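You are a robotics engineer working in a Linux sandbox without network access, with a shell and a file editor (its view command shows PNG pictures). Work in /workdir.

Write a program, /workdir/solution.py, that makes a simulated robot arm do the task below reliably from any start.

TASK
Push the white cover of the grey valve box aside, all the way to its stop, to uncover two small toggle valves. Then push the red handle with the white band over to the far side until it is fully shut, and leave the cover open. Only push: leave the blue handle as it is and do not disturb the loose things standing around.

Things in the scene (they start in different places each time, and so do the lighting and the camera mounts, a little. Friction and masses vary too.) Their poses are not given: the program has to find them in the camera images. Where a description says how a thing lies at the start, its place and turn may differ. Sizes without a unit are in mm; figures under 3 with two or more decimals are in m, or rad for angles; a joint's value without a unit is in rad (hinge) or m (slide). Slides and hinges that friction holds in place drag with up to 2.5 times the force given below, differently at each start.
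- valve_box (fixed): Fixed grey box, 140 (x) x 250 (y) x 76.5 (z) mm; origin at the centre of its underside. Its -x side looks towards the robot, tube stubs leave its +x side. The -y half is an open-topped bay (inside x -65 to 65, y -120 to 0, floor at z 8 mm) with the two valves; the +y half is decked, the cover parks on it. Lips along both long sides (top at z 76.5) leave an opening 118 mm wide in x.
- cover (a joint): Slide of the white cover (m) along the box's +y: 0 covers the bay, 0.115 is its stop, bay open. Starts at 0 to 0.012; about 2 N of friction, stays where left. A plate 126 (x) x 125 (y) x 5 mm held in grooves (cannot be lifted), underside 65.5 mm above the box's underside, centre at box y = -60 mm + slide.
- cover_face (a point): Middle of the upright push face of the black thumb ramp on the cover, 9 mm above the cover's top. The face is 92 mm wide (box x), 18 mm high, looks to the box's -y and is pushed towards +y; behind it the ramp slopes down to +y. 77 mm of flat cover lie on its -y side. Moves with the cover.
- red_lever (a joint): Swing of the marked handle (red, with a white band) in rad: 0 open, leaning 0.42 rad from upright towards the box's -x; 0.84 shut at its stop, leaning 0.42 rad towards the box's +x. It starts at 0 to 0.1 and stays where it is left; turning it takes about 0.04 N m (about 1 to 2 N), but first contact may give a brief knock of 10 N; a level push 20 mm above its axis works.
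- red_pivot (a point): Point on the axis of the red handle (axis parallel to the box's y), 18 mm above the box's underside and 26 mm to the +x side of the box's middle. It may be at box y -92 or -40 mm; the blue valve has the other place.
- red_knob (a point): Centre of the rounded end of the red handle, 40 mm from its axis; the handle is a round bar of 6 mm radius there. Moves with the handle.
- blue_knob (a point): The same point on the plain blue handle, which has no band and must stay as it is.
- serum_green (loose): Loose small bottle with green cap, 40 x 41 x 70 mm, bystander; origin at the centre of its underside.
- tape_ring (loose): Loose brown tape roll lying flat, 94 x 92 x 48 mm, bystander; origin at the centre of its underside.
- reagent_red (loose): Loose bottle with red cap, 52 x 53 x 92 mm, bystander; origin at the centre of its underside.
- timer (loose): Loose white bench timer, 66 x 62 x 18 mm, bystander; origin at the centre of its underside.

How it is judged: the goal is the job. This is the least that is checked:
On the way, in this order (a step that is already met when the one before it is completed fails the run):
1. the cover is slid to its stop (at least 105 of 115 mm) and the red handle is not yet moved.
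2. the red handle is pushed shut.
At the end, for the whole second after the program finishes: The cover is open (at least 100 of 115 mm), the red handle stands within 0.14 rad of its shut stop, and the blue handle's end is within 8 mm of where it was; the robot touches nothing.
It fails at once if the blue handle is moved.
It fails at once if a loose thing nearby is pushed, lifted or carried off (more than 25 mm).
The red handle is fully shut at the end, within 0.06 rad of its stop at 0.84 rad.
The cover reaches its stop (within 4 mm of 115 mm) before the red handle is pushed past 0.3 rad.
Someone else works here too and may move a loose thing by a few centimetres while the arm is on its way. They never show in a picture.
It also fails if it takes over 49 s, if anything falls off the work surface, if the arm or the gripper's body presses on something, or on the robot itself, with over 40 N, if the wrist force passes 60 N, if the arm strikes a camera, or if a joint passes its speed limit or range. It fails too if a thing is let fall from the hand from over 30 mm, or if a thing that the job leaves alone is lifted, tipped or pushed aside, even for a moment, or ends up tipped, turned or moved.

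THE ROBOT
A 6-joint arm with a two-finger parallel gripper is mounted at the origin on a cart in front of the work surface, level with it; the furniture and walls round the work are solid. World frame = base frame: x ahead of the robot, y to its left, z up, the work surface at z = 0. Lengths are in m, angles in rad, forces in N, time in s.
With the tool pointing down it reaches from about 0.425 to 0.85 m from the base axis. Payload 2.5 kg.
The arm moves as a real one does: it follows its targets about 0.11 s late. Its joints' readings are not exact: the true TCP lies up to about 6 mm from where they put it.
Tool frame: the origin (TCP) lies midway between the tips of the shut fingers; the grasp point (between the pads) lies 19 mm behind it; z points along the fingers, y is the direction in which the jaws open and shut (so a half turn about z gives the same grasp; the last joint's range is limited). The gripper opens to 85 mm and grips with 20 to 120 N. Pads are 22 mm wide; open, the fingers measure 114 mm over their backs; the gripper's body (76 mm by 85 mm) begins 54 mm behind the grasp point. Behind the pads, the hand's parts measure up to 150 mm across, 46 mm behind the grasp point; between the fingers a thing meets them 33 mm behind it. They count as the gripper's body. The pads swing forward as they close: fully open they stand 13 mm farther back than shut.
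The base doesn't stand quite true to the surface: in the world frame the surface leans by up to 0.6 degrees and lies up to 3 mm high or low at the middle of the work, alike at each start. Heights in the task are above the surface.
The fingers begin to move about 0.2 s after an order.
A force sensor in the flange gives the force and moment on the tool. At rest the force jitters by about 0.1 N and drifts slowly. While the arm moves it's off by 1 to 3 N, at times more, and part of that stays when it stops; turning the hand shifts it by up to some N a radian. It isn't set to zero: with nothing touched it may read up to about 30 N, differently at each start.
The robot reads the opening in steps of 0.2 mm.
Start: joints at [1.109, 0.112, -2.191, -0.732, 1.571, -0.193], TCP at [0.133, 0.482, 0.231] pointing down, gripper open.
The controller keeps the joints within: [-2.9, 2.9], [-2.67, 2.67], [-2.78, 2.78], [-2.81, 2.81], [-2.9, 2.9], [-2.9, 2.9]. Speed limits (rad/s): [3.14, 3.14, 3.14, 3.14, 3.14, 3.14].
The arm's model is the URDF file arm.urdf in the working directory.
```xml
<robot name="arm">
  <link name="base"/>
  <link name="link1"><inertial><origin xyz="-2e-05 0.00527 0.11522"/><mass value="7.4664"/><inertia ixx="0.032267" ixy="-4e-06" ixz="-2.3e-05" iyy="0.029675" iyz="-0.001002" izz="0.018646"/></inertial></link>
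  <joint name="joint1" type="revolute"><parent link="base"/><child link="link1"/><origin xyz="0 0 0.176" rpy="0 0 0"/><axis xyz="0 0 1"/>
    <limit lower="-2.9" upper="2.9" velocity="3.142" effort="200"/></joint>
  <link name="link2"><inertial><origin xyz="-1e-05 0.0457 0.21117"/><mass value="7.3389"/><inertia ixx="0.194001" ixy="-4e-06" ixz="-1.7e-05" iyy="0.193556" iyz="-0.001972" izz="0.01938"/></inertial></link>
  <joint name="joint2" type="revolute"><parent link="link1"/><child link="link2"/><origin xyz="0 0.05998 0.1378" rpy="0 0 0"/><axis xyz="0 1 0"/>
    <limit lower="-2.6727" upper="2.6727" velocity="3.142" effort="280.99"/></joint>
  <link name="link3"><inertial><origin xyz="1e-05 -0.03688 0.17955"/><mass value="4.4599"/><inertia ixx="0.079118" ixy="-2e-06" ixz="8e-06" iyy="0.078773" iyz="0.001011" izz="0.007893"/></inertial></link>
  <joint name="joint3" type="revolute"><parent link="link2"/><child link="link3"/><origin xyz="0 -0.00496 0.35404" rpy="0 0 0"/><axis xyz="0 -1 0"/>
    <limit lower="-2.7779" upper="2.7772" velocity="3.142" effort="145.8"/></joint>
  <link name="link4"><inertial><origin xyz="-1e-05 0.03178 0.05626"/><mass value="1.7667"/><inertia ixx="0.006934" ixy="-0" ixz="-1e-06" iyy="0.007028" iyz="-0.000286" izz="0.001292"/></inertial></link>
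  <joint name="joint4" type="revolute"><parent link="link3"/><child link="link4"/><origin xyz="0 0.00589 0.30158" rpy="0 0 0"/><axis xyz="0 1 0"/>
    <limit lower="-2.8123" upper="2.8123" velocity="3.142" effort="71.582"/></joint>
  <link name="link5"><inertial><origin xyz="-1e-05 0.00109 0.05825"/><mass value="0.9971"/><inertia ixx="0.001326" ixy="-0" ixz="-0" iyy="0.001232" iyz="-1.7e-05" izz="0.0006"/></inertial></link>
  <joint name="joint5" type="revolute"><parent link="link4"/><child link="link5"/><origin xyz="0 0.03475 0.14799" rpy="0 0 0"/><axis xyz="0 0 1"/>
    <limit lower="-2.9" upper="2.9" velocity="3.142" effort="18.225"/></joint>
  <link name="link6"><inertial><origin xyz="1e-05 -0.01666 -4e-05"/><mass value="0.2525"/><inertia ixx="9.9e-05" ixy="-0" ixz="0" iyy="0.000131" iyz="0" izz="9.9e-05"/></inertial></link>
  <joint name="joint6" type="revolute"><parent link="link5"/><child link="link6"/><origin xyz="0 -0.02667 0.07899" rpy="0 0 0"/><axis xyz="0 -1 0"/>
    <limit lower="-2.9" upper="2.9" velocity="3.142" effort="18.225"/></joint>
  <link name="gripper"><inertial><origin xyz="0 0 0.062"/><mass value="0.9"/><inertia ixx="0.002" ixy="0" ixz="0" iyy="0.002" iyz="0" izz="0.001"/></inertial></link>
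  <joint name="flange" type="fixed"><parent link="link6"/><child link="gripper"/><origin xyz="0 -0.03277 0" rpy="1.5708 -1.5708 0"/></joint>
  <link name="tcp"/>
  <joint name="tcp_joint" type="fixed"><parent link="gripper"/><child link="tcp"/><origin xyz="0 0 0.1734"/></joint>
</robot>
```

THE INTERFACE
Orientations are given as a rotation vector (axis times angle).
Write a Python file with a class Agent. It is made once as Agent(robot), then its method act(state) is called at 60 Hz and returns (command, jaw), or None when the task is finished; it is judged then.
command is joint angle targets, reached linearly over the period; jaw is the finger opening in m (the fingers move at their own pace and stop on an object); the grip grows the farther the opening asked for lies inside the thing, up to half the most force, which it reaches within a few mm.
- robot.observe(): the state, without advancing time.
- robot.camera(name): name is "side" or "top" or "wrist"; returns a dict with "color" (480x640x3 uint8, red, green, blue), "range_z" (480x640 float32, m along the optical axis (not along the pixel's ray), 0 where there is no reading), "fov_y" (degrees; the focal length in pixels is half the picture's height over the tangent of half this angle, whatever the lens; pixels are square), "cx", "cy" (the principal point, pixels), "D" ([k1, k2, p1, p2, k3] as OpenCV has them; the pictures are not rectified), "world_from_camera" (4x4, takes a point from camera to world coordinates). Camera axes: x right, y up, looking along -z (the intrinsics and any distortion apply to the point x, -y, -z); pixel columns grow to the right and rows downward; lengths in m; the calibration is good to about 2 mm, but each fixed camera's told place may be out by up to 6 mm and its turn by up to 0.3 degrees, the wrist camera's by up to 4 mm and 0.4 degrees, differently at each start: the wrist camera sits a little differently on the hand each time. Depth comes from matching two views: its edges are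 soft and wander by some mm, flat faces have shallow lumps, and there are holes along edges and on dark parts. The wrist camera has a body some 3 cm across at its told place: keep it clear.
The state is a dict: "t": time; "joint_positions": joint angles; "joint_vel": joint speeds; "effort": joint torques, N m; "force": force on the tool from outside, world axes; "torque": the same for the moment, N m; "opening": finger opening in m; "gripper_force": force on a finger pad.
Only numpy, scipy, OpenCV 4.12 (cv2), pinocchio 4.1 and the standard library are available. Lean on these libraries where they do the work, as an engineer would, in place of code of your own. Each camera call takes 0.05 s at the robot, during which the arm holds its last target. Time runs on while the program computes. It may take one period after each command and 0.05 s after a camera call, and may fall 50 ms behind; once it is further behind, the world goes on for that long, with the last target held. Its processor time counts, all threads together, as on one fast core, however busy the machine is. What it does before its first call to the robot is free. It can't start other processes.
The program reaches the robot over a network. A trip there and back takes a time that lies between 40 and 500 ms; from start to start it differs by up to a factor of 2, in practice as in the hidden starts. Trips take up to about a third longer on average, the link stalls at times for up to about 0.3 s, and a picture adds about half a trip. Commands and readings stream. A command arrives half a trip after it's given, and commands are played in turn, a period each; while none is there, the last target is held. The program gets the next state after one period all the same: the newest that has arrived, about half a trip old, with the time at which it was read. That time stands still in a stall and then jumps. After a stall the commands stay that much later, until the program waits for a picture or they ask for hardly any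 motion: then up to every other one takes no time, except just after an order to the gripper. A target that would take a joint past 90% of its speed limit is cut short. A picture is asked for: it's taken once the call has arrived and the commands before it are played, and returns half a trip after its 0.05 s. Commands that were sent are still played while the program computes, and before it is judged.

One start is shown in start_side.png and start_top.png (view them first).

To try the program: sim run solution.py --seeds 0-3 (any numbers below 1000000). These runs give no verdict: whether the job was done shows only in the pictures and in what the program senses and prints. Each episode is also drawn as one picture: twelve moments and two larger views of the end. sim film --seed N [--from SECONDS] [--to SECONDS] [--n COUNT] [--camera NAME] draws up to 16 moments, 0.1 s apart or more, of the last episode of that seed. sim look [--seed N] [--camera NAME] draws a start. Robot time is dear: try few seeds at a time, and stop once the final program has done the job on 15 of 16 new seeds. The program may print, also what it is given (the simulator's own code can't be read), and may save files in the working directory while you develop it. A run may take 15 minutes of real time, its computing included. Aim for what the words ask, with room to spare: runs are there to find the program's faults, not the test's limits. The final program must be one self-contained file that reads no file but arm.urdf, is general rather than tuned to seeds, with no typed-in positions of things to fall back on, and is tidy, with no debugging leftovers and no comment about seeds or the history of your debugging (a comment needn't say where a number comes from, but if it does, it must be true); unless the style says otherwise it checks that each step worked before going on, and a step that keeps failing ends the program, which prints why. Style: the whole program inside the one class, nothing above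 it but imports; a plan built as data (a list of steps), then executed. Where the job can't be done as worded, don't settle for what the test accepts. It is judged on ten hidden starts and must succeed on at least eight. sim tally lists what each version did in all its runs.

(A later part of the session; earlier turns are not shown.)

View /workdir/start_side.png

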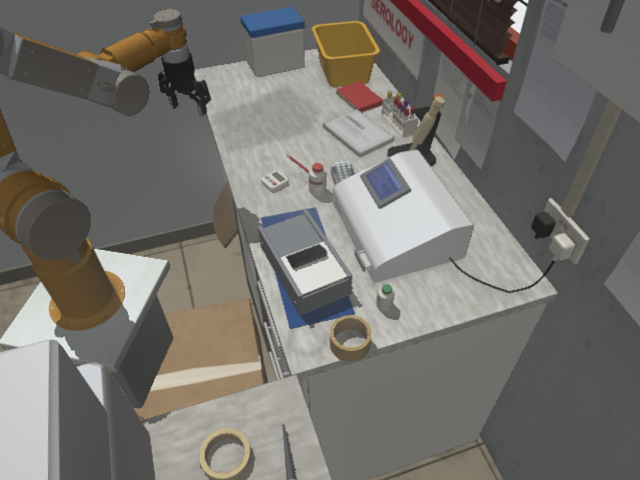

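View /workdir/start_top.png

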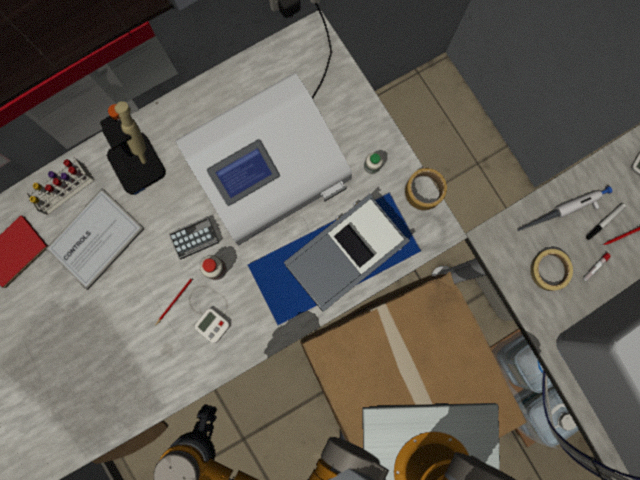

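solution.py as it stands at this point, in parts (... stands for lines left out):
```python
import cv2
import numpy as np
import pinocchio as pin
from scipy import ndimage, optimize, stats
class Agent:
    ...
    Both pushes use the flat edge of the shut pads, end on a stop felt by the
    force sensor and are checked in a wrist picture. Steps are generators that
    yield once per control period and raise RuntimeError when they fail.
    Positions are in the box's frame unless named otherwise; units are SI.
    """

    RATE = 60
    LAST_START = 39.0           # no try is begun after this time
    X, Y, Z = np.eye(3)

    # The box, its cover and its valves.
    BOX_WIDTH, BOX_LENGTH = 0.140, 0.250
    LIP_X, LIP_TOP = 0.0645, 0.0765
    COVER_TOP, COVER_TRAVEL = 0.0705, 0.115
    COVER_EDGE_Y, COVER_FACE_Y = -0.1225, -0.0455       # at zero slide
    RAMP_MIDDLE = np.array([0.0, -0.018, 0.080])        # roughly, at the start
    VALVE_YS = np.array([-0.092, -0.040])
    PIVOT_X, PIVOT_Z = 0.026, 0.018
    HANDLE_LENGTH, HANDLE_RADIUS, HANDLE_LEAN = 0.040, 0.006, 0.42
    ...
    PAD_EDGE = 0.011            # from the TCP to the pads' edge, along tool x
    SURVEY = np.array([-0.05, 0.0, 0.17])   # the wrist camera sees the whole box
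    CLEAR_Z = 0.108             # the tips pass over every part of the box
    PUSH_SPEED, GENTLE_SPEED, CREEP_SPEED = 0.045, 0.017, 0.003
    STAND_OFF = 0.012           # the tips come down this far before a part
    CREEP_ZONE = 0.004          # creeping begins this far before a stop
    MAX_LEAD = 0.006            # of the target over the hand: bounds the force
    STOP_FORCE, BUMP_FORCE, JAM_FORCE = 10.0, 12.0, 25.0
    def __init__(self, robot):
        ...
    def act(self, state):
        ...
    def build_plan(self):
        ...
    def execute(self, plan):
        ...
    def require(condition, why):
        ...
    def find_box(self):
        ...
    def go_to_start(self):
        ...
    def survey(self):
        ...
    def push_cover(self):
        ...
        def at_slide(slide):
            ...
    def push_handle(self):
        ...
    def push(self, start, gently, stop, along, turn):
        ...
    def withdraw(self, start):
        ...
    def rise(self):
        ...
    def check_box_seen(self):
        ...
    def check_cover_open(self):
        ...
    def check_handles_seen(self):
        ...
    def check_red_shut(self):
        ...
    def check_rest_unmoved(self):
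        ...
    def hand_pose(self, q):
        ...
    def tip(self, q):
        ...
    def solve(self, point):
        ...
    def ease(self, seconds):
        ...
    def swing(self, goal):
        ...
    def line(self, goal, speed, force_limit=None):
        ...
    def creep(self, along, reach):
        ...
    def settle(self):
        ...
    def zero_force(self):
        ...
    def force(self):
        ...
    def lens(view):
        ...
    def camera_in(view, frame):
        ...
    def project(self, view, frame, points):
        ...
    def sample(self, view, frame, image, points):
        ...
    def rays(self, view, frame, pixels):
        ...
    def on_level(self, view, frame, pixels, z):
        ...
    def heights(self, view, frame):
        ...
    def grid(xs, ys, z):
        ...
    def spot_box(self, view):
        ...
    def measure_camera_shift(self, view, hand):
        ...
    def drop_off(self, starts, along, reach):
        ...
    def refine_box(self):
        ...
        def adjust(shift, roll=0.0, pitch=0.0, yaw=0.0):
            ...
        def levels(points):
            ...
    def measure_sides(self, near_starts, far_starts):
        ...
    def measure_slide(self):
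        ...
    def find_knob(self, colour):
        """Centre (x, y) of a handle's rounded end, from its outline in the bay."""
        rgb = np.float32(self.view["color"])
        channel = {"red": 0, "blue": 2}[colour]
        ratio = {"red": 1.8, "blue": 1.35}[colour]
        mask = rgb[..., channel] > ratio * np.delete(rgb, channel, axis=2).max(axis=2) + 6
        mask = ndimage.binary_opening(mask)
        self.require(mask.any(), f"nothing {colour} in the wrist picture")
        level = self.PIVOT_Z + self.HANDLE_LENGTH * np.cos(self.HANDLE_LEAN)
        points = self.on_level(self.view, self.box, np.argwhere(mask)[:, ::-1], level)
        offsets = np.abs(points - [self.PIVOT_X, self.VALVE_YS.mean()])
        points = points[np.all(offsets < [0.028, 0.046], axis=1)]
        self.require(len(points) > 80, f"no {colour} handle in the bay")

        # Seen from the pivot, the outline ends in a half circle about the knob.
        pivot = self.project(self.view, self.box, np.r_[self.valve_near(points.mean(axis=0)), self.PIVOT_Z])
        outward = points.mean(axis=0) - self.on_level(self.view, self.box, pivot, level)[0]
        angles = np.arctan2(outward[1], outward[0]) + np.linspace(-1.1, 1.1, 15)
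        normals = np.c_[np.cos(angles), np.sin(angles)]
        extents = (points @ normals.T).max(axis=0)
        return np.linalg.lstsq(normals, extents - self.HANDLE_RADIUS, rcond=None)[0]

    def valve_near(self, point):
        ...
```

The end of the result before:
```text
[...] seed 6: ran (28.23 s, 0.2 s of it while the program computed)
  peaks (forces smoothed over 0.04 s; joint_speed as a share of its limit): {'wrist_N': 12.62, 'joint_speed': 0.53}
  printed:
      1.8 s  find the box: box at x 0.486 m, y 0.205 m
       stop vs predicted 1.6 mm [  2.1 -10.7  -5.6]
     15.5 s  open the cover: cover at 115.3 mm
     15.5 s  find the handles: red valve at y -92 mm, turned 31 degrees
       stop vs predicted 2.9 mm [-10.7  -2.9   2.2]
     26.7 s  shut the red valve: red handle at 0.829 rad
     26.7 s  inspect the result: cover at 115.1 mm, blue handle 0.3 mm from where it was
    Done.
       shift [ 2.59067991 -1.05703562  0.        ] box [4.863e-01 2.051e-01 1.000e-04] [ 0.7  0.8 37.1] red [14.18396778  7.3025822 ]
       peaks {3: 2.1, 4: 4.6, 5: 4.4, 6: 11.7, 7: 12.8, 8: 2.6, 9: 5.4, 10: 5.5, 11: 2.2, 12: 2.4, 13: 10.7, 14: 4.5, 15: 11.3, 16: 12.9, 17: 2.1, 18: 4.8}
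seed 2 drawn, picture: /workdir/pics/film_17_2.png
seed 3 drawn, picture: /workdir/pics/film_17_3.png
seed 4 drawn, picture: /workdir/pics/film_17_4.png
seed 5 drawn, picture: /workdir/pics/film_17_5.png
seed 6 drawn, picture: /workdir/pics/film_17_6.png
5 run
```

```bash
cd /workdir; sed -i 's/LAST_START = 39.0/LAST_START = 35.0/' solution.py; cat > dev/t4.py <<'E'
import sys,glob,pickle,time; sys.path.insert(0,'.')
from solution import *
cols=[]
for f in sorted(glob.glob('dev/r_*')):
    d=pickle.load(open(f,'rb')); a=Agent(None); r=[]
    for i in (1,2):
        a.box=pin.SE3(d['box'][i]); s=a.view=d['views'][i]; a.refine_box()
        X,Y=np.meshgrid(np.arange(65,-10,-1/3.3),np.arange(0,-120,-1/3.3),indexing='ij')
        uv=a.project(s,a.box,np.dstack([X/1e3,Y/1e3,X*0+.0545])).astype('f4')
        im=cv2.remap(np.ascontiguousarray(s['color'][...,::-1]),uv,None,2)
        px=lambda x,y:(round(-y*3.3),round((65-x)*3.3))
        cv2.line(im,px(65,-7.5),px(40,-7.5),(0,255,0))
        k=a.find_knob('red'); p=a.valve_near(k)*1e3
        cv2.circle(im,px(p[0]+16.3*np.cos(.48),p[1]+16.3*np.sin(.48)),20,(0,255,0))
        r.append(im)
    cols.append(np.vstack(r))
cv2.imwrite('dev/b.png',np.hstack(cols))
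E
python dev/t4.py; sed -n 1,215p solution.py
```

View /workdir/dev/b.png

```text
import cv2
import numpy as np
import pinocchio as pin
from scipy import ndimage, optimize, stats


class Agent:
    """Slides the valve box's cover open, then pushes the red handle shut.

    Both pushes use the flat edge of the shut pads, end on a stop felt by the
    force sensor and are checked in a wrist picture. Steps are generators that
    yield once per control period and raise RuntimeError when they fail.
    Positions are in the box's frame unless named otherwise; units are SI.
    """

    RATE = 60
    LAST_START = 35.0           # no try is begun after this time
    X, Y, Z = np.eye(3)

    # The box, its cover and its valves.
    BOX_WIDTH, BOX_LENGTH = 0.140, 0.250
    LIP_X, LIP_TOP = 0.0645, 0.0765
    COVER_TOP, COVER_TRAVEL = 0.0705, 0.115
    COVER_EDGE_Y, COVER_FACE_Y = -0.1225, -0.0455       # at zero slide
    RAMP_MIDDLE = np.array([0.0, -0.018, 0.080])        # roughly, at the start
    VALVE_YS = np.array([-0.092, -0.040])
    PIVOT_X, PIVOT_Z = 0.026, 0.018
    HANDLE_LENGTH, HANDLE_RADIUS, HANDLE_LEAN = 0.040, 0.006, 0.42

    # The hand.
    PAD_EDGE = 0.011            # from the TCP to the pads' edge, along tool x
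    SURVEY = np.array([-0.05, 0.0, 0.17])   # the wrist camera sees the whole box
    CLEAR_Z = 0.108             # the tips pass over every part of the box
    PUSH_SPEED, GENTLE_SPEED, CREEP_SPEED = 0.045, 0.017, 0.003
    STAND_OFF = 0.012           # the tips come down this far before a part
    CREEP_ZONE = 0.004          # creeping begins this far before a stop
    MAX_LEAD = 0.006            # of the target over the hand: bounds the force
    STOP_FORCE, BUMP_FORCE, JAM_FORCE = 10.0, 12.0, 25.0

    def __init__(self, robot):
        cv2.setNumThreads(1)
        self.robot = robot
        self.model = pin.buildModelFromUrdf("arm.urdf")
        self.data = self.model.createData()
        self.tcp = self.model.getFrameId("tcp")
        self.state = None
        self.q = None               # joint targets
        self.box = None             # world from box
        self.turn = 0.0             # heading of tool x in the box's frame
        self.force_zero = None
        self.camera_shift = None    # wrist camera mount error, tool frame
        self.view = None            # latest wrist picture
        self.slide = None
        self.red = None             # knob centres (x, y)
        self.blue = None
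        self.pivot = None           # the red valve's place (x, y)
        self.shutting = None        # direction (x, y) in which its handle shuts
        self.program = self.execute(self.build_plan())

    def act(self, state):
        self.state = state
        if self.q is None:
            self.q = np.array(state["joint_positions"], float)
        try:
            next(self.program)
        except StopIteration:
            return None
        return self.q.copy(), 0.0

    # ------------------------------------------------------------------ plan

    def build_plan(self):
        return [
            {"name": "find the box", "tries": 3,
             "do": [self.find_box, self.survey],
             "check": self.check_box_seen, "recover": self.go_to_start},
            {"name": "open the cover", "tries": 3,
             "do": [self.push_cover, self.survey],
             "check": self.check_cover_open, "recover": self.survey},
            {"name": "find the handles", "tries": 3,
             "do": [],
             "check": self.check_handles_seen, "recover": self.survey},
            {"name": "shut the red valve", "tries": 3,
             "do": [self.push_handle, self.survey],
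             "check": self.check_red_shut, "recover": self.survey},
            {"name": "inspect the result", "tries": 2,
             "do": [],
             "check": self.check_rest_unmoved, "recover": self.survey},
        ]

    def execute(self, plan):
        self.q_start = self.q.copy()
        for step in plan:
            for attempt in range(step["tries"]):
                if step["do"] and self.state["t"] > self.LAST_START:
                    print(f"Stopped: no time left to {step['name']}.")
                    return
                try:
                    if attempt:
                        yield from step["recover"]()
                    for action in step["do"]:
                        yield from action()
                    print(f"{self.state['t']:5.1f} s  {step['name']}: {step['check']()}")
                    break
                except RuntimeError as error:
                    why = str(error)
                    print(f"{self.state['t']:5.1f} s  {step['name']} failed: {why}")
            else:
                print(f"Stopped: could not {step['name']}: {why}.")
                return
        print("Done.")

    @staticmethod
    def require(condition, why):
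        if not condition:
            raise RuntimeError(why)

    # --------------------------------------------------------------- actions

    def find_box(self):
        self.box = self.spot_box(self.robot.camera("top"))
        yield

    def go_to_start(self):
        yield from self.swing(self.q_start)

    def survey(self):
        """Measure the box and its cover with the wrist camera."""
        self.turn = 0.0
        yield from self.swing(self.solve(self.SURVEY))
        yield from self.settle()
        self.require(self.state["opening"] < 0.003, "the fingers are not shut")
        view = dict(self.robot.camera("wrist"))
        hand = self.hand_pose(self.q)
        if self.camera_shift is None:
            self.camera_shift = self.measure_camera_shift(view, hand)
        shift = pin.SE3(np.eye(3), hand.rotation @ self.camera_shift)
        view["world_from_camera"] = shift.homogeneous @ view["world_from_camera"]
        self.view = view
        self.refine_box()
        self.slide = self.measure_slide()

    def push_cover(self):
        """Go gently until the ramp has surely been met, then on to the stop."""
        def at_slide(slide):
            return np.array([0.0, self.COVER_FACE_Y + slide - self.PAD_EDGE, self.COVER_TOP + 0.008])

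        slide = max(self.slide, 0.0)
        met = min(slide + 0.014, self.COVER_TRAVEL - self.CREEP_ZONE)
        yield from self.push(start=at_slide(slide - self.STAND_OFF), gently=[at_slide(met)],
                             stop=at_slide(self.COVER_TRAVEL), along=self.Y, turn=-np.pi / 2)

    def push_handle(self):
        """Follow the handle's swing, with the hand square to the bay's walls.

        The pads rise with the knob until it is upright, so as not to rub on it.
        """
        low, high = 0.025, 0.030    # heights of the tips above the handle's axis
        leeway = 0.004              # sideways at the start: keeps clear of the end wall
        origin = np.r_[self.pivot, self.PIVOT_Z] - (self.PAD_EDGE + self.HANDLE_RADIUS) * self.X
        ahead, aside = self.find_knob("red") - self.pivot
        touch = origin + [min(ahead, 0.0), np.clip(aside, -leeway, leeway), low]
        upright = origin + high * self.Z
        along = np.r_[self.shutting, 0.0]
        yield from self.push(start=touch - self.STAND_OFF * self.X, gently=[touch, upright],
                             stop=upright + high * np.tan(self.HANDLE_LEAN) * along,
                             along=along, turn=0.0)

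    def push(self, start, gently, stop, along, turn):
        """Come down at start, pass the gentle points and creep along to the stop."""
        strokes = [(point, self.GENTLE_SPEED) for point in gently]
        strokes.append((stop - self.CREEP_ZONE * along, self.PUSH_SPEED))
        self.turn = turn
        yield from self.swing(self.solve(np.r_[start[:2], self.CLEAR_Z]))
        yield from self.zero_force()
        try:
            yield from self.line(start, 0.05, self.BUMP_FORCE)
            yield from self.zero_force()
            for point, speed in strokes:
                yield from self.line(point, speed, self.JAM_FORCE)
            yield from self.creep(along, 4 * self.CREEP_ZONE)
        except RuntimeError:
            yield from self.withdraw(start)
            raise
        yield from self.withdraw(start)

    def withdraw(self, start):
        """Back off level towards start, then leave upwards."""
        here = self.tip(self.q)
        back = np.r_[(start - here)[:2], 0.0]
        yield from self.line(here + back / max(1.0, np.linalg.norm(back) / self.STAND_OFF), 0.035)
        yield from self.rise()

    def rise(self):
        x, y, z = self.tip(self.q)
        if z < self.CLEAR_Z:
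            yield from self.line(np.array([x, y, self.CLEAR_Z]), 0.09)

    # ---------------------------------------------------------------- checks

    def check_box_seen(self):
        self.require(-0.010 < self.slide < self.COVER_TRAVEL + 0.004,
                     "the cover is not where it can be")
        return "box at x {:.3f} m, y {:.3f} m".format(*self.box.translation)

    def check_cover_open(self):
        found = f"cover at {1000 * self.slide:.1f} mm"
        self.require(self.slide > self.COVER_TRAVEL - 0.003, found)
        return found

    def check_handles_seen(self):
        """A valve may be mounted turned: its open handle's lean shows how."""
        self.red, self.blue = self.find_knob("red"), self.find_knob("blue")
        self.pivot = self.valve_near(self.red)
        self.require(self.valve_near(self.blue)[1] != self.pivot[1],
```

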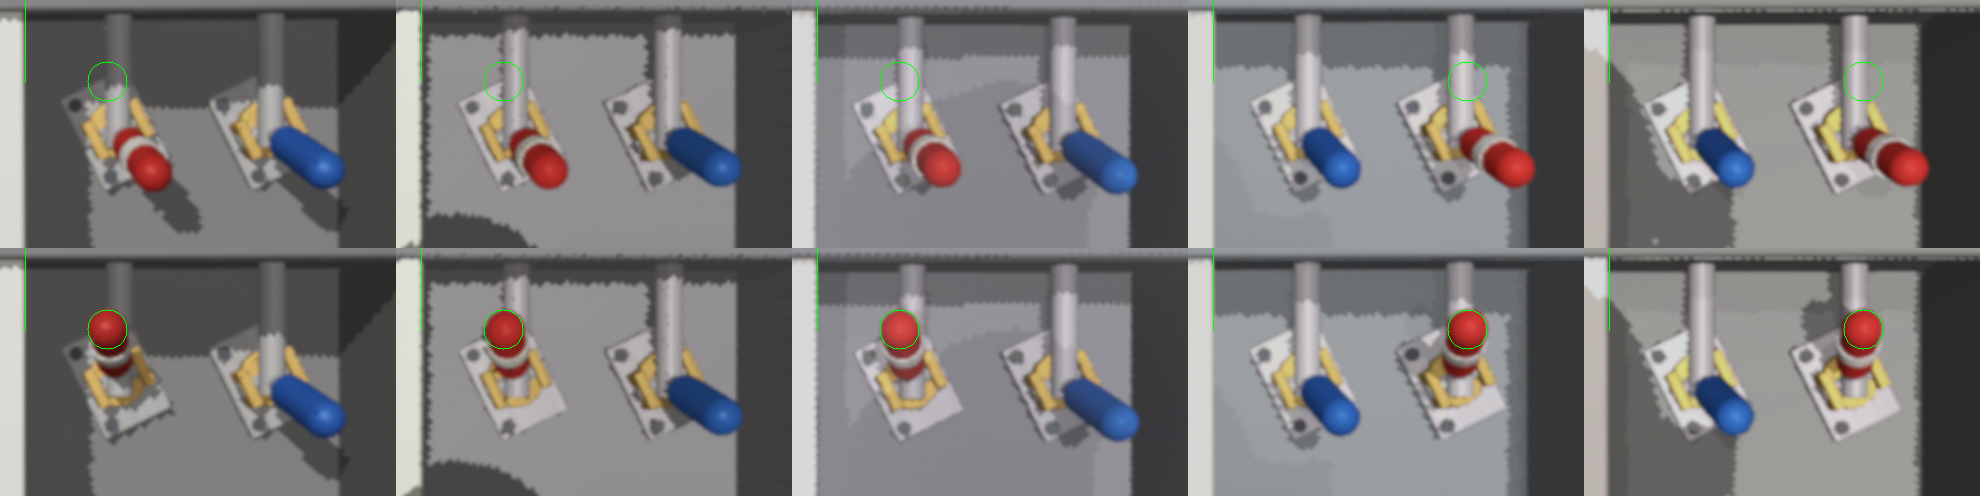

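```bash
cd /workdir; sed -n '1,/s=s.replace(a,b)/p' dev/ed.py > dev/ed3.py; cat >> dev/ed3.py <<'E'
a=s.index('        rgb = np.float32'); b=s.index('        self.require(mask.any()')
s=s[:a]+'''        hue, saturation, value = cv2.split(cv2.cvtColor(np.float32(self.view["color"]), cv2.COLOR_RGB2HSV))
        off_hue = np.abs((hue - self.HUES[colour] + 180) % 360 - 180)
        mask = ndimage.binary_opening((off_hue < 18) & (saturation > 0.36) & (value > 25))
'''+s[b:]
rep("0.040, 0.006, 0.42\n",'0.040, 0.006, 0.42\n    HUES = {"red": 0, "blue": 218}                      # degrees\n')
rep("        self.box = None             #","        self.q_start = None\n        self.box = None             #")
rep("        self.q_start = self.q.copy()\n","")
rep("            self.q = np.array(state","            self.q = self.q_start = np.array(state")
rep("        self.red = None             # knob centres (x, y)\n        self.blue = None\n","        self.blue = None            # the blue knob's centre (x, y) when first seen\n")
s=s.replace("self.red,","red,").replace("self.red)","red)").replace("self.red\n","red\n").replace("self.red ","red ")
assert 'self.red' not in s
rep("        yield from self.rise()\n\n    def rise(self):\n        x, y, z = self.tip(self.q)\n        if z < self.CLEAR_Z:\n            yield from self.line(np.array([x, y, self.CLEAR_Z]), 0.09)","        yield from self.line(np.r_[self.tip(self.q)[:2], self.CLEAR_Z], 0.09)")
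open('solution.py','w').write(s)
E
python dev/ed3.py
cat > dev/t5.py <<'E'
import sys,glob,pickle,time; sys.path.insert(0,'.')
from solution import *
for f in sorted(glob.glob('dev/r_*')):
    d=pickle.load(open(f,'rb')); a=Agent(None)
    for i in (1,2):
        a.box=pin.SE3(d['box'][i]); s=a.view=d['views'][i]; a.refine_box(); a.slide=a.measure_slide()
        print(a.check_handles_seen() if i==1 else (a.check_red_shut(),a.check_rest_unmoved()))
    h=cv2.cvtColor(np.float32(s['color']),cv2.COLOR_RGB2HSV)
    print([h[tuple(np.int32(a.project(s,a.box,np.r_[k,.0545]))[::-1])].round(2).tolist() for k in (a.find_knob('red')+[.003,0],a.find_knob('blue')+[.003,0],[-.03,-.06])])
E
python dev/t5.py && sim run solution.py --seeds 100-107
```

```text
red valve at y -40 mm, turned 25 degrees
('red handle at 0.845 rad', 'cover at 115.1 mm, blue handle 0.4 mm from where it was')
[[1.7000000476837158, 0.75, 187.0], [217.8000030517578, 0.7400000095367432, 172.0], [30.0, 0.019999999552965164, 128.0]]
red valve at y -40 mm, turned 26 degrees
('red handle at 0.820 rad', 'cover at 114.9 mm, blue handle 0.3 mm from where it was')
[[2.190000057220459, 0.7699999809265137, 177.0], [216.4499969482422, 0.7400000095367432, 144.0], [330.0, 0.029999999329447746, 70.0]]
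red valve at y -40 mm, turned 24 degrees
('red handle at 0.821 rad', 'cover at 115.3 mm, blue handle 0.4 mm from where it was')
[[0.8399999737739563, 0.6800000071525574, 210.0], [217.5, 0.6800000071525574, 165.0], [252.0, 0.03999999910593033, 137.0]]
red valve at y -92 mm, turned 32 degrees
('red handle at 0.831 rad', 'cover at 115.1 mm, blue handle 0.3 mm from where it was')
[[2.369999885559082, 0.7599999904632568, 200.0], [217.2100067138672, 0.75, 173.0], [210.0, 0.05000000074505806, 159.0]]
red valve at y -92 mm, turned 31 degrees
('red handle at 0.837 rad', 'cover at 115.9 mm, blue handle 0.4 mm from where it was')
[[1.600000023841858, 0.7599999904632568, 197.0], [216.58999633789062, 0.75, 164.0], [40.0, 0.019999999552965164, 157.0]]
seed 100: ran (27.22 s, 0.12 s of it while the program computed)
  peaks (forces smoothed over 0.04 s; joint_speed as a share of its limit): {'wrist_N': 13.68, 'joint_speed': 0.52}
  printed:
      1.6 s  find the box: box at x 0.506 m, y 0.246 m
     15.3 s  open the cover: cover at 115.7 mm
     15.3 s  find the handles: red valve at y -92 mm, turned 28 degrees
     25.8 s  shut the red valve: red handle at 0.827 rad
     25.8 s  inspect the result: cover at 115.7 mm, blue handle 0.1 mm from where it was
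    Done.
seed 101: ran (26.53 s, 0.05 s of it while the program computed)
  peaks (forces smoothed over 0.04 s; joint_speed as a share of its limit): {'wrist_N': 16.11, 'joint_speed': 0.53}
  printed:
      1.7 s  find the box: box at x 0.518 m, y 0.206 m
     14.8 s  open the cover: cover at 114.9 mm
     14.8 s  find the handles: red valve at y -40 mm, turned 29 degrees
     25.1 s  shut the red valve: red handle at 0.825 rad
     25.1 s  inspect the result: cover at 114.7 mm, blue handle 0.1 mm from where it was
    Done.
seed 102: ran (27.02 s, 0.12 s of it while the program computed)
  peaks (forces smoothed over 0.04 s; joint_speed as a share of its limit): {'wrist_N': 18.47, 'joint_speed': 0.53}
  printed:
      1.6 s  find the box: box at x 0.497 m, y 0.177 m
     15.3 s  open the cover: cover at 115.5 mm
     15.3 s  find the handles: red valve at y -40 mm, turned 24 degrees
     25.5 s  shut the red valve: red handle at 0.831 rad
     25.5 s  inspect the result: cover at 114.9 mm, blue handle 0.3 mm from where it was
    Done.
seed 103: ran (27.52 s, 0.12 s of it while the program computed)
  peaks (forces smoothed over 0.04 s; joint_speed as a share of its limit): {'wrist_N': 15.37, 'joint_speed': 0.53}
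  printed:
      2.1 s  find the box: box at x 0.513 m, y 0.180 m
     15.3 s  open the cover: cover at 115.7 mm
     15.3 s  find the handles: red valve at y -92 mm, turned 30 degrees
     26.1 s  shut the red valve: red handle at 0.824 rad
     26.1 s  inspect the result: cover at 115.1 mm, blue handle 0.5 mm from where it was
    Done.
seed 104: ran (27.45 s, 0.05 s of it while the program computed)
  peaks (forces smoothed over 0.04 s; joint_speed as a share of its limit): {'wrist_N': 14.59, 'joint_speed': 0.52}
  printed:
      1.6 s  find the box: box at x 0.483 m, y 0.213 m
     15.1 s  open the cover: cover at 115.3 mm
     15.1 s  find the handles: red valve at y -92 mm, turned 28 degrees
     26.0 s  shut the red valve: red handle at 0.831 rad
     26.0 s  inspect the result: cover at 115.1 mm, blue handle 0.2 mm from where it was
    Done.
seed 105: ran (26.82 s, 0.12 s of it while the program computed)
  peaks (forces smoothed over 0.04 s; joint_speed as a share of its limit): {'wrist_N': 17.96, 'joint_speed': 0.53}
  printed:
      1.6 s  find the box: box at x 0.508 m, y 0.220 m
     15.1 s  open the cover: cover at 115.1 mm
     15.1 s  find the handles: red valve at y -40 mm, turned 26 degrees
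     25.4 s  shut the red valve: red handle at 0.834 rad
     25.4 s  inspect the result: cover at 115.5 mm, blue handle 0.4 mm from where it was
    Done.
seed 106: ran (27.69 s, 0.07 s of it while the program computed)
  peaks (forces smoothed over 0.04 s; joint_speed as a share of its limit): {'wrist_N': 12.7, 'joint_speed': 0.52}
  printed:
      1.8 s  find the box: box at x 0.516 m, y 0.204 m
     15.3 s  open the cover: cover at 115.7 mm
     15.3 s  find the handles: red valve at y -92 mm, turned 28 degrees
     26.2 s  shut the red valve: red handle at 0.832 rad
     26.2 s  inspect the result: cover at 115.1 mm, blue handle 0.1 mm from where it was
    Done.
seed 107: ran (25.77 s, 0.06 s of it while the program computed)
  peaks (forces smoothed over 0.04 s; joint_speed as a share of its limit): {'wrist_N': 15.53, 'joint_speed': 0.53}
  printed:
      1.6 s  find the box: box at x 0.502 m, y 0.219 m
     14.5 s  open the cover: cover at 115.9 mm
     14.5 s  find the handles: red valve at y -40 mm, turned 26 degrees
     24.3 s  shut the red valve: red handle at 0.837 rad
     24.3 s  inspect the result: cover at 115.7 mm, blue handle 0.2 mm from where it was
    Done.
seed 100 drawn, picture: /workdir/pics/film_25_100.png
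seed 101 drawn, picture: /workdir/pics/film_25_101.png
seed 102 drawn, picture: /workdir/pics/film_25_102.png
seed 103 drawn, picture: /workdir/pics/film_25_103.png
seed 104 drawn, picture: /workdir/pics/film_25_104.png
seed 105 drawn, picture: /workdir/pics/film_25_105.png
seed 106 drawn, picture: /workdir/pics/film_25_106.png
seed 107 drawn, picture: /workdir/pics/film_25_107.png
8 run
```

```bash
cd /workdir; sim run solution.py --seeds 108-115; sim tally; python - <<'E'
import cv2,glob,numpy as np
T=[];S=[]
for s in range(100,116):
    im=cv2.imread(glob.glob(f'pics/film_*_{s}.png')[0])
    T.append(np.vstack([cv2.resize(im[675:975,:600],(500,250)),np.hstack([cv2.resize(im[y+55:y+180,x+90:x+215],(250,250),interpolation=2) for y,x in((0,0),(450,900))])]))
cv2.imwrite('dev/b.png',np.vstack([np.hstack(T[i:i+4]) for i in range(0,16,4)]))
E
```

View /workdir/dev/b.png

```text
seed 108: ran (26.59 s, 0.12 s of it while the program computed)
  peaks (forces smoothed over 0.04 s; joint_speed as a share of its limit): {'wrist_N': 13.26, 'joint_speed': 0.53}
  printed:
      1.5 s  find the box: box at x 0.439 m, y 0.269 m
     14.9 s  open the cover: cover at 114.7 mm
     14.9 s  find the handles: red valve at y -40 mm, turned 28 degrees
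     25.1 s  shut the red valve: red handle at 0.833 rad
     25.1 s  inspect the result: cover at 115.1 mm, blue handle 0.3 mm from where it was
    Done.
seed 109: ran (27.09 s, 0.12 s of it while the program computed)
  peaks (forces smoothed over 0.04 s; joint_speed as a share of its limit): {'wrist_N': 13.0, 'joint_speed': 0.52}
  printed:
      1.7 s  find the box: box at x 0.553 m, y 0.197 m
     15.3 s  open the cover: cover at 115.5 mm
     15.3 s  find the handles: red valve at y -92 mm, turned 30 degrees
     25.6 s  shut the red valve: red handle at 0.826 rad
     25.6 s  inspect the result: cover at 115.3 mm, blue handle 0.4 mm from where it was
    Done.
seed 110: ran (27.57 s, 0.07 s of it while the program computed)
  peaks (forces smoothed over 0.04 s; joint_speed as a share of its limit): {'wrist_N': 14.69, 'joint_speed': 0.51}
  printed:
      2.0 s  find the box: box at x 0.508 m, y 0.226 m
     15.4 s  open the cover: cover at 115.5 mm
     15.4 s  find the handles: red valve at y -92 mm, turned 27 degrees
     26.1 s  shut the red valve: red handle at 0.835 rad
     26.1 s  inspect the result: cover at 115.9 mm, blue handle 0.2 mm from where it was
    Done.
seed 111: ran (27.52 s, 0.07 s of it while the program computed)
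  peaks (forces smoothed over 0.04 s; joint_speed as a share of its limit): {'wrist_N': 18.96, 'joint_speed': 0.53}
  printed:
      1.8 s  find the box: box at x 0.513 m, y 0.173 m
     15.0 s  open the cover: cover at 115.3 mm
     15.0 s  find the handles: red valve at y -92 mm, turned 29 degrees
     26.0 s  shut the red valve: red handle at 0.835 rad
     26.0 s  inspect the result: cover at 115.3 mm, blue handle 0.1 mm from where it was
    Done.
seed 112: ran (26.89 s, 0.16 s of it while the program computed)
  peaks (forces smoothed over 0.04 s; joint_speed as a share of its limit): {'wrist_N': 13.18, 'joint_speed': 0.52}
  printed:
      1.4 s  find the box: box at x 0.427 m, y 0.281 m
     15.1 s  open the cover: cover at 115.5 mm
     15.1 s  find the handles: red valve at y -92 mm, turned 31 degrees
     25.4 s  shut the red valve: red handle at 0.830 rad
     25.4 s  inspect the result: cover at 115.5 mm, blue handle 0.3 mm from where it was
    Done.
seed 113: ran (27.32 s, 0.11 s of it while the program computed)
  peaks (forces smoothed over 0.04 s; joint_speed as a share of its limit): {'wrist_N': 15.98, 'joint_speed': 0.53}
  printed:
      1.7 s  find the box: box at x 0.514 m, y 0.168 m
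     15.1 s  open the cover: cover at 115.1 mm
     15.1 s  find the handles: red valve at y -40 mm, turned 26 degrees
     25.8 s  shut the red valve: red handle at 0.828 rad
     25.8 s  inspect the result: cover at 115.3 mm, blue handle 0.1 mm from where it was
    Done.
seed 114: ran (26.81 s, 0.06 s of it while the program computed)
  peaks (forces smoothed over 0.04 s; joint_speed as a share of its limit): {'wrist_N': 14.68, 'joint_speed': 0.53}
  printed:
      1.6 s  find the box: box at x 0.503 m, y 0.191 m
     14.8 s  open the cover: cover at 115.3 mm
     14.8 s  find the handles: red valve at y -92 mm, turned 29 degrees
     25.4 s  shut the red valve: red handle at 0.838 rad
     25.4 s  inspect the result: cover at 115.5 mm, blue handle 0.2 mm from where it was
    Done.
seed 115: ran (26.87 s, 0.07 s of it while the program computed)
  peaks (forces smoothed over 0.04 s; joint_speed as a share of its limit): {'wrist_N': 14.29, 'joint_speed': 0.52}
  printed:
      1.7 s  find the box: box at x 0.496 m, y 0.235 m
     14.8 s  open the cover: cover at 116.3 mm
     14.8 s  find the handles: red valve at y -40 mm, turned 25 degrees
     25.4 s  shut the red valve: red handle at 0.837 rad
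     25.4 s  inspect the result: cover at 115.5 mm, blue handle 0.5 mm from where it was
    Done.
seed 108 drawn, picture: /workdir/pics/film_33_108.png
seed 109 drawn, picture: /workdir/pics/film_33_109.png
seed 110 drawn, picture: /workdir/pics/film_33_110.png
seed 111 drawn, picture: /workdir/pics/film_33_111.png
seed 112 drawn, picture: /workdir/pics/film_33_112.png
seed 113 drawn, picture: /workdir/pics/film_33_113.png
seed 114 drawn, picture: /workdir/pics/film_33_114.png
seed 115 drawn, picture: /workdir/pics/film_33_115.png
8 run
version 1, dev/grab.py: 4 runs, on seeds 0-3; peak wrist force 0 N, highest fall 0 mm, largest shift of a thing to be left alone 0 mm
version 2, dev/e1.py: 3 runs, on seeds 0-2; peak wrist force 2 N, highest fall 0 mm, largest shift of a thing to be left alone 0 mm
version 3, dev/e2.py: 2 runs, on seeds 2-3; peak wrist force 31 N, highest fall 0 mm, largest shift of a thing to be left alone 0 mm
version 4, dev/logged.py: 3 runs, on seeds 0-2; peak wrist force 20 N, highest fall 0 mm, largest shift of a thing to be left alone 0 mm
version 5, dev/logged.py: 5 runs, on seeds 2-6; peak wrist force 16 N, highest fall 0 mm, largest shift of a thing to be left alone 0 mm
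version 6, solution.py as it stands: 16 runs, on seeds 100-115; peak wrist force 19 N, highest fall 0 mm, largest shift of a thing to be left alone 0 mm
```

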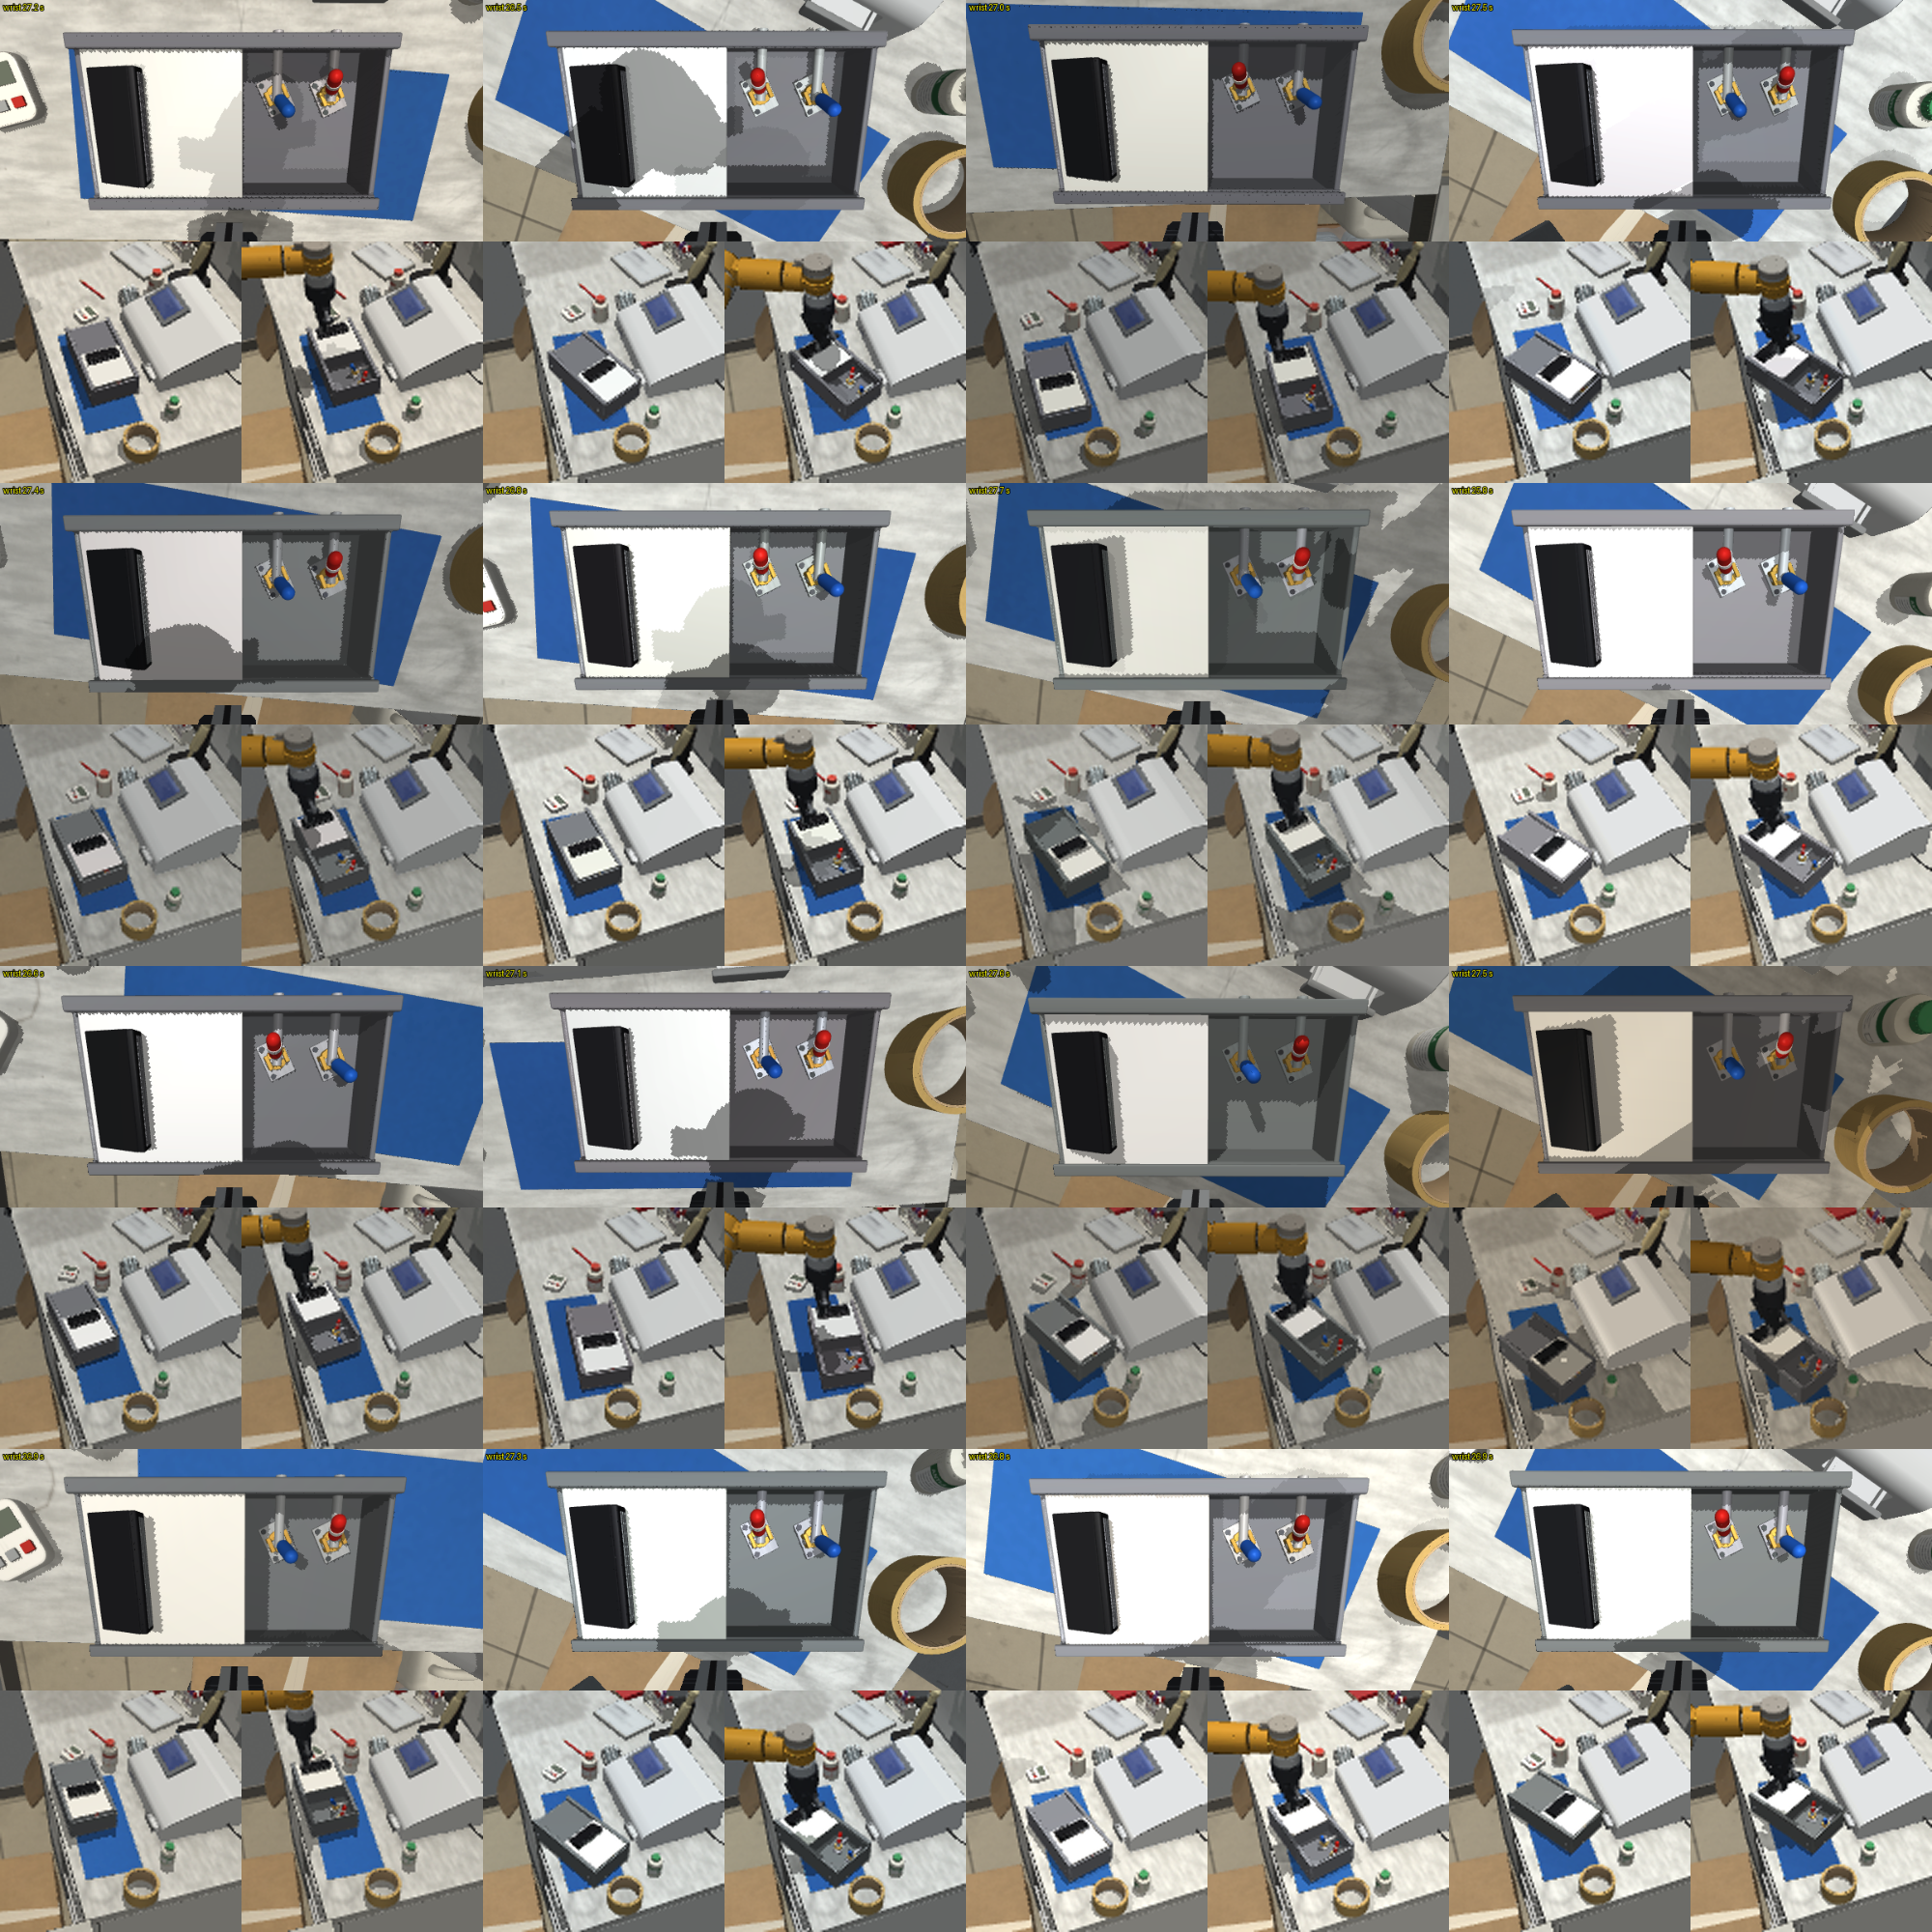

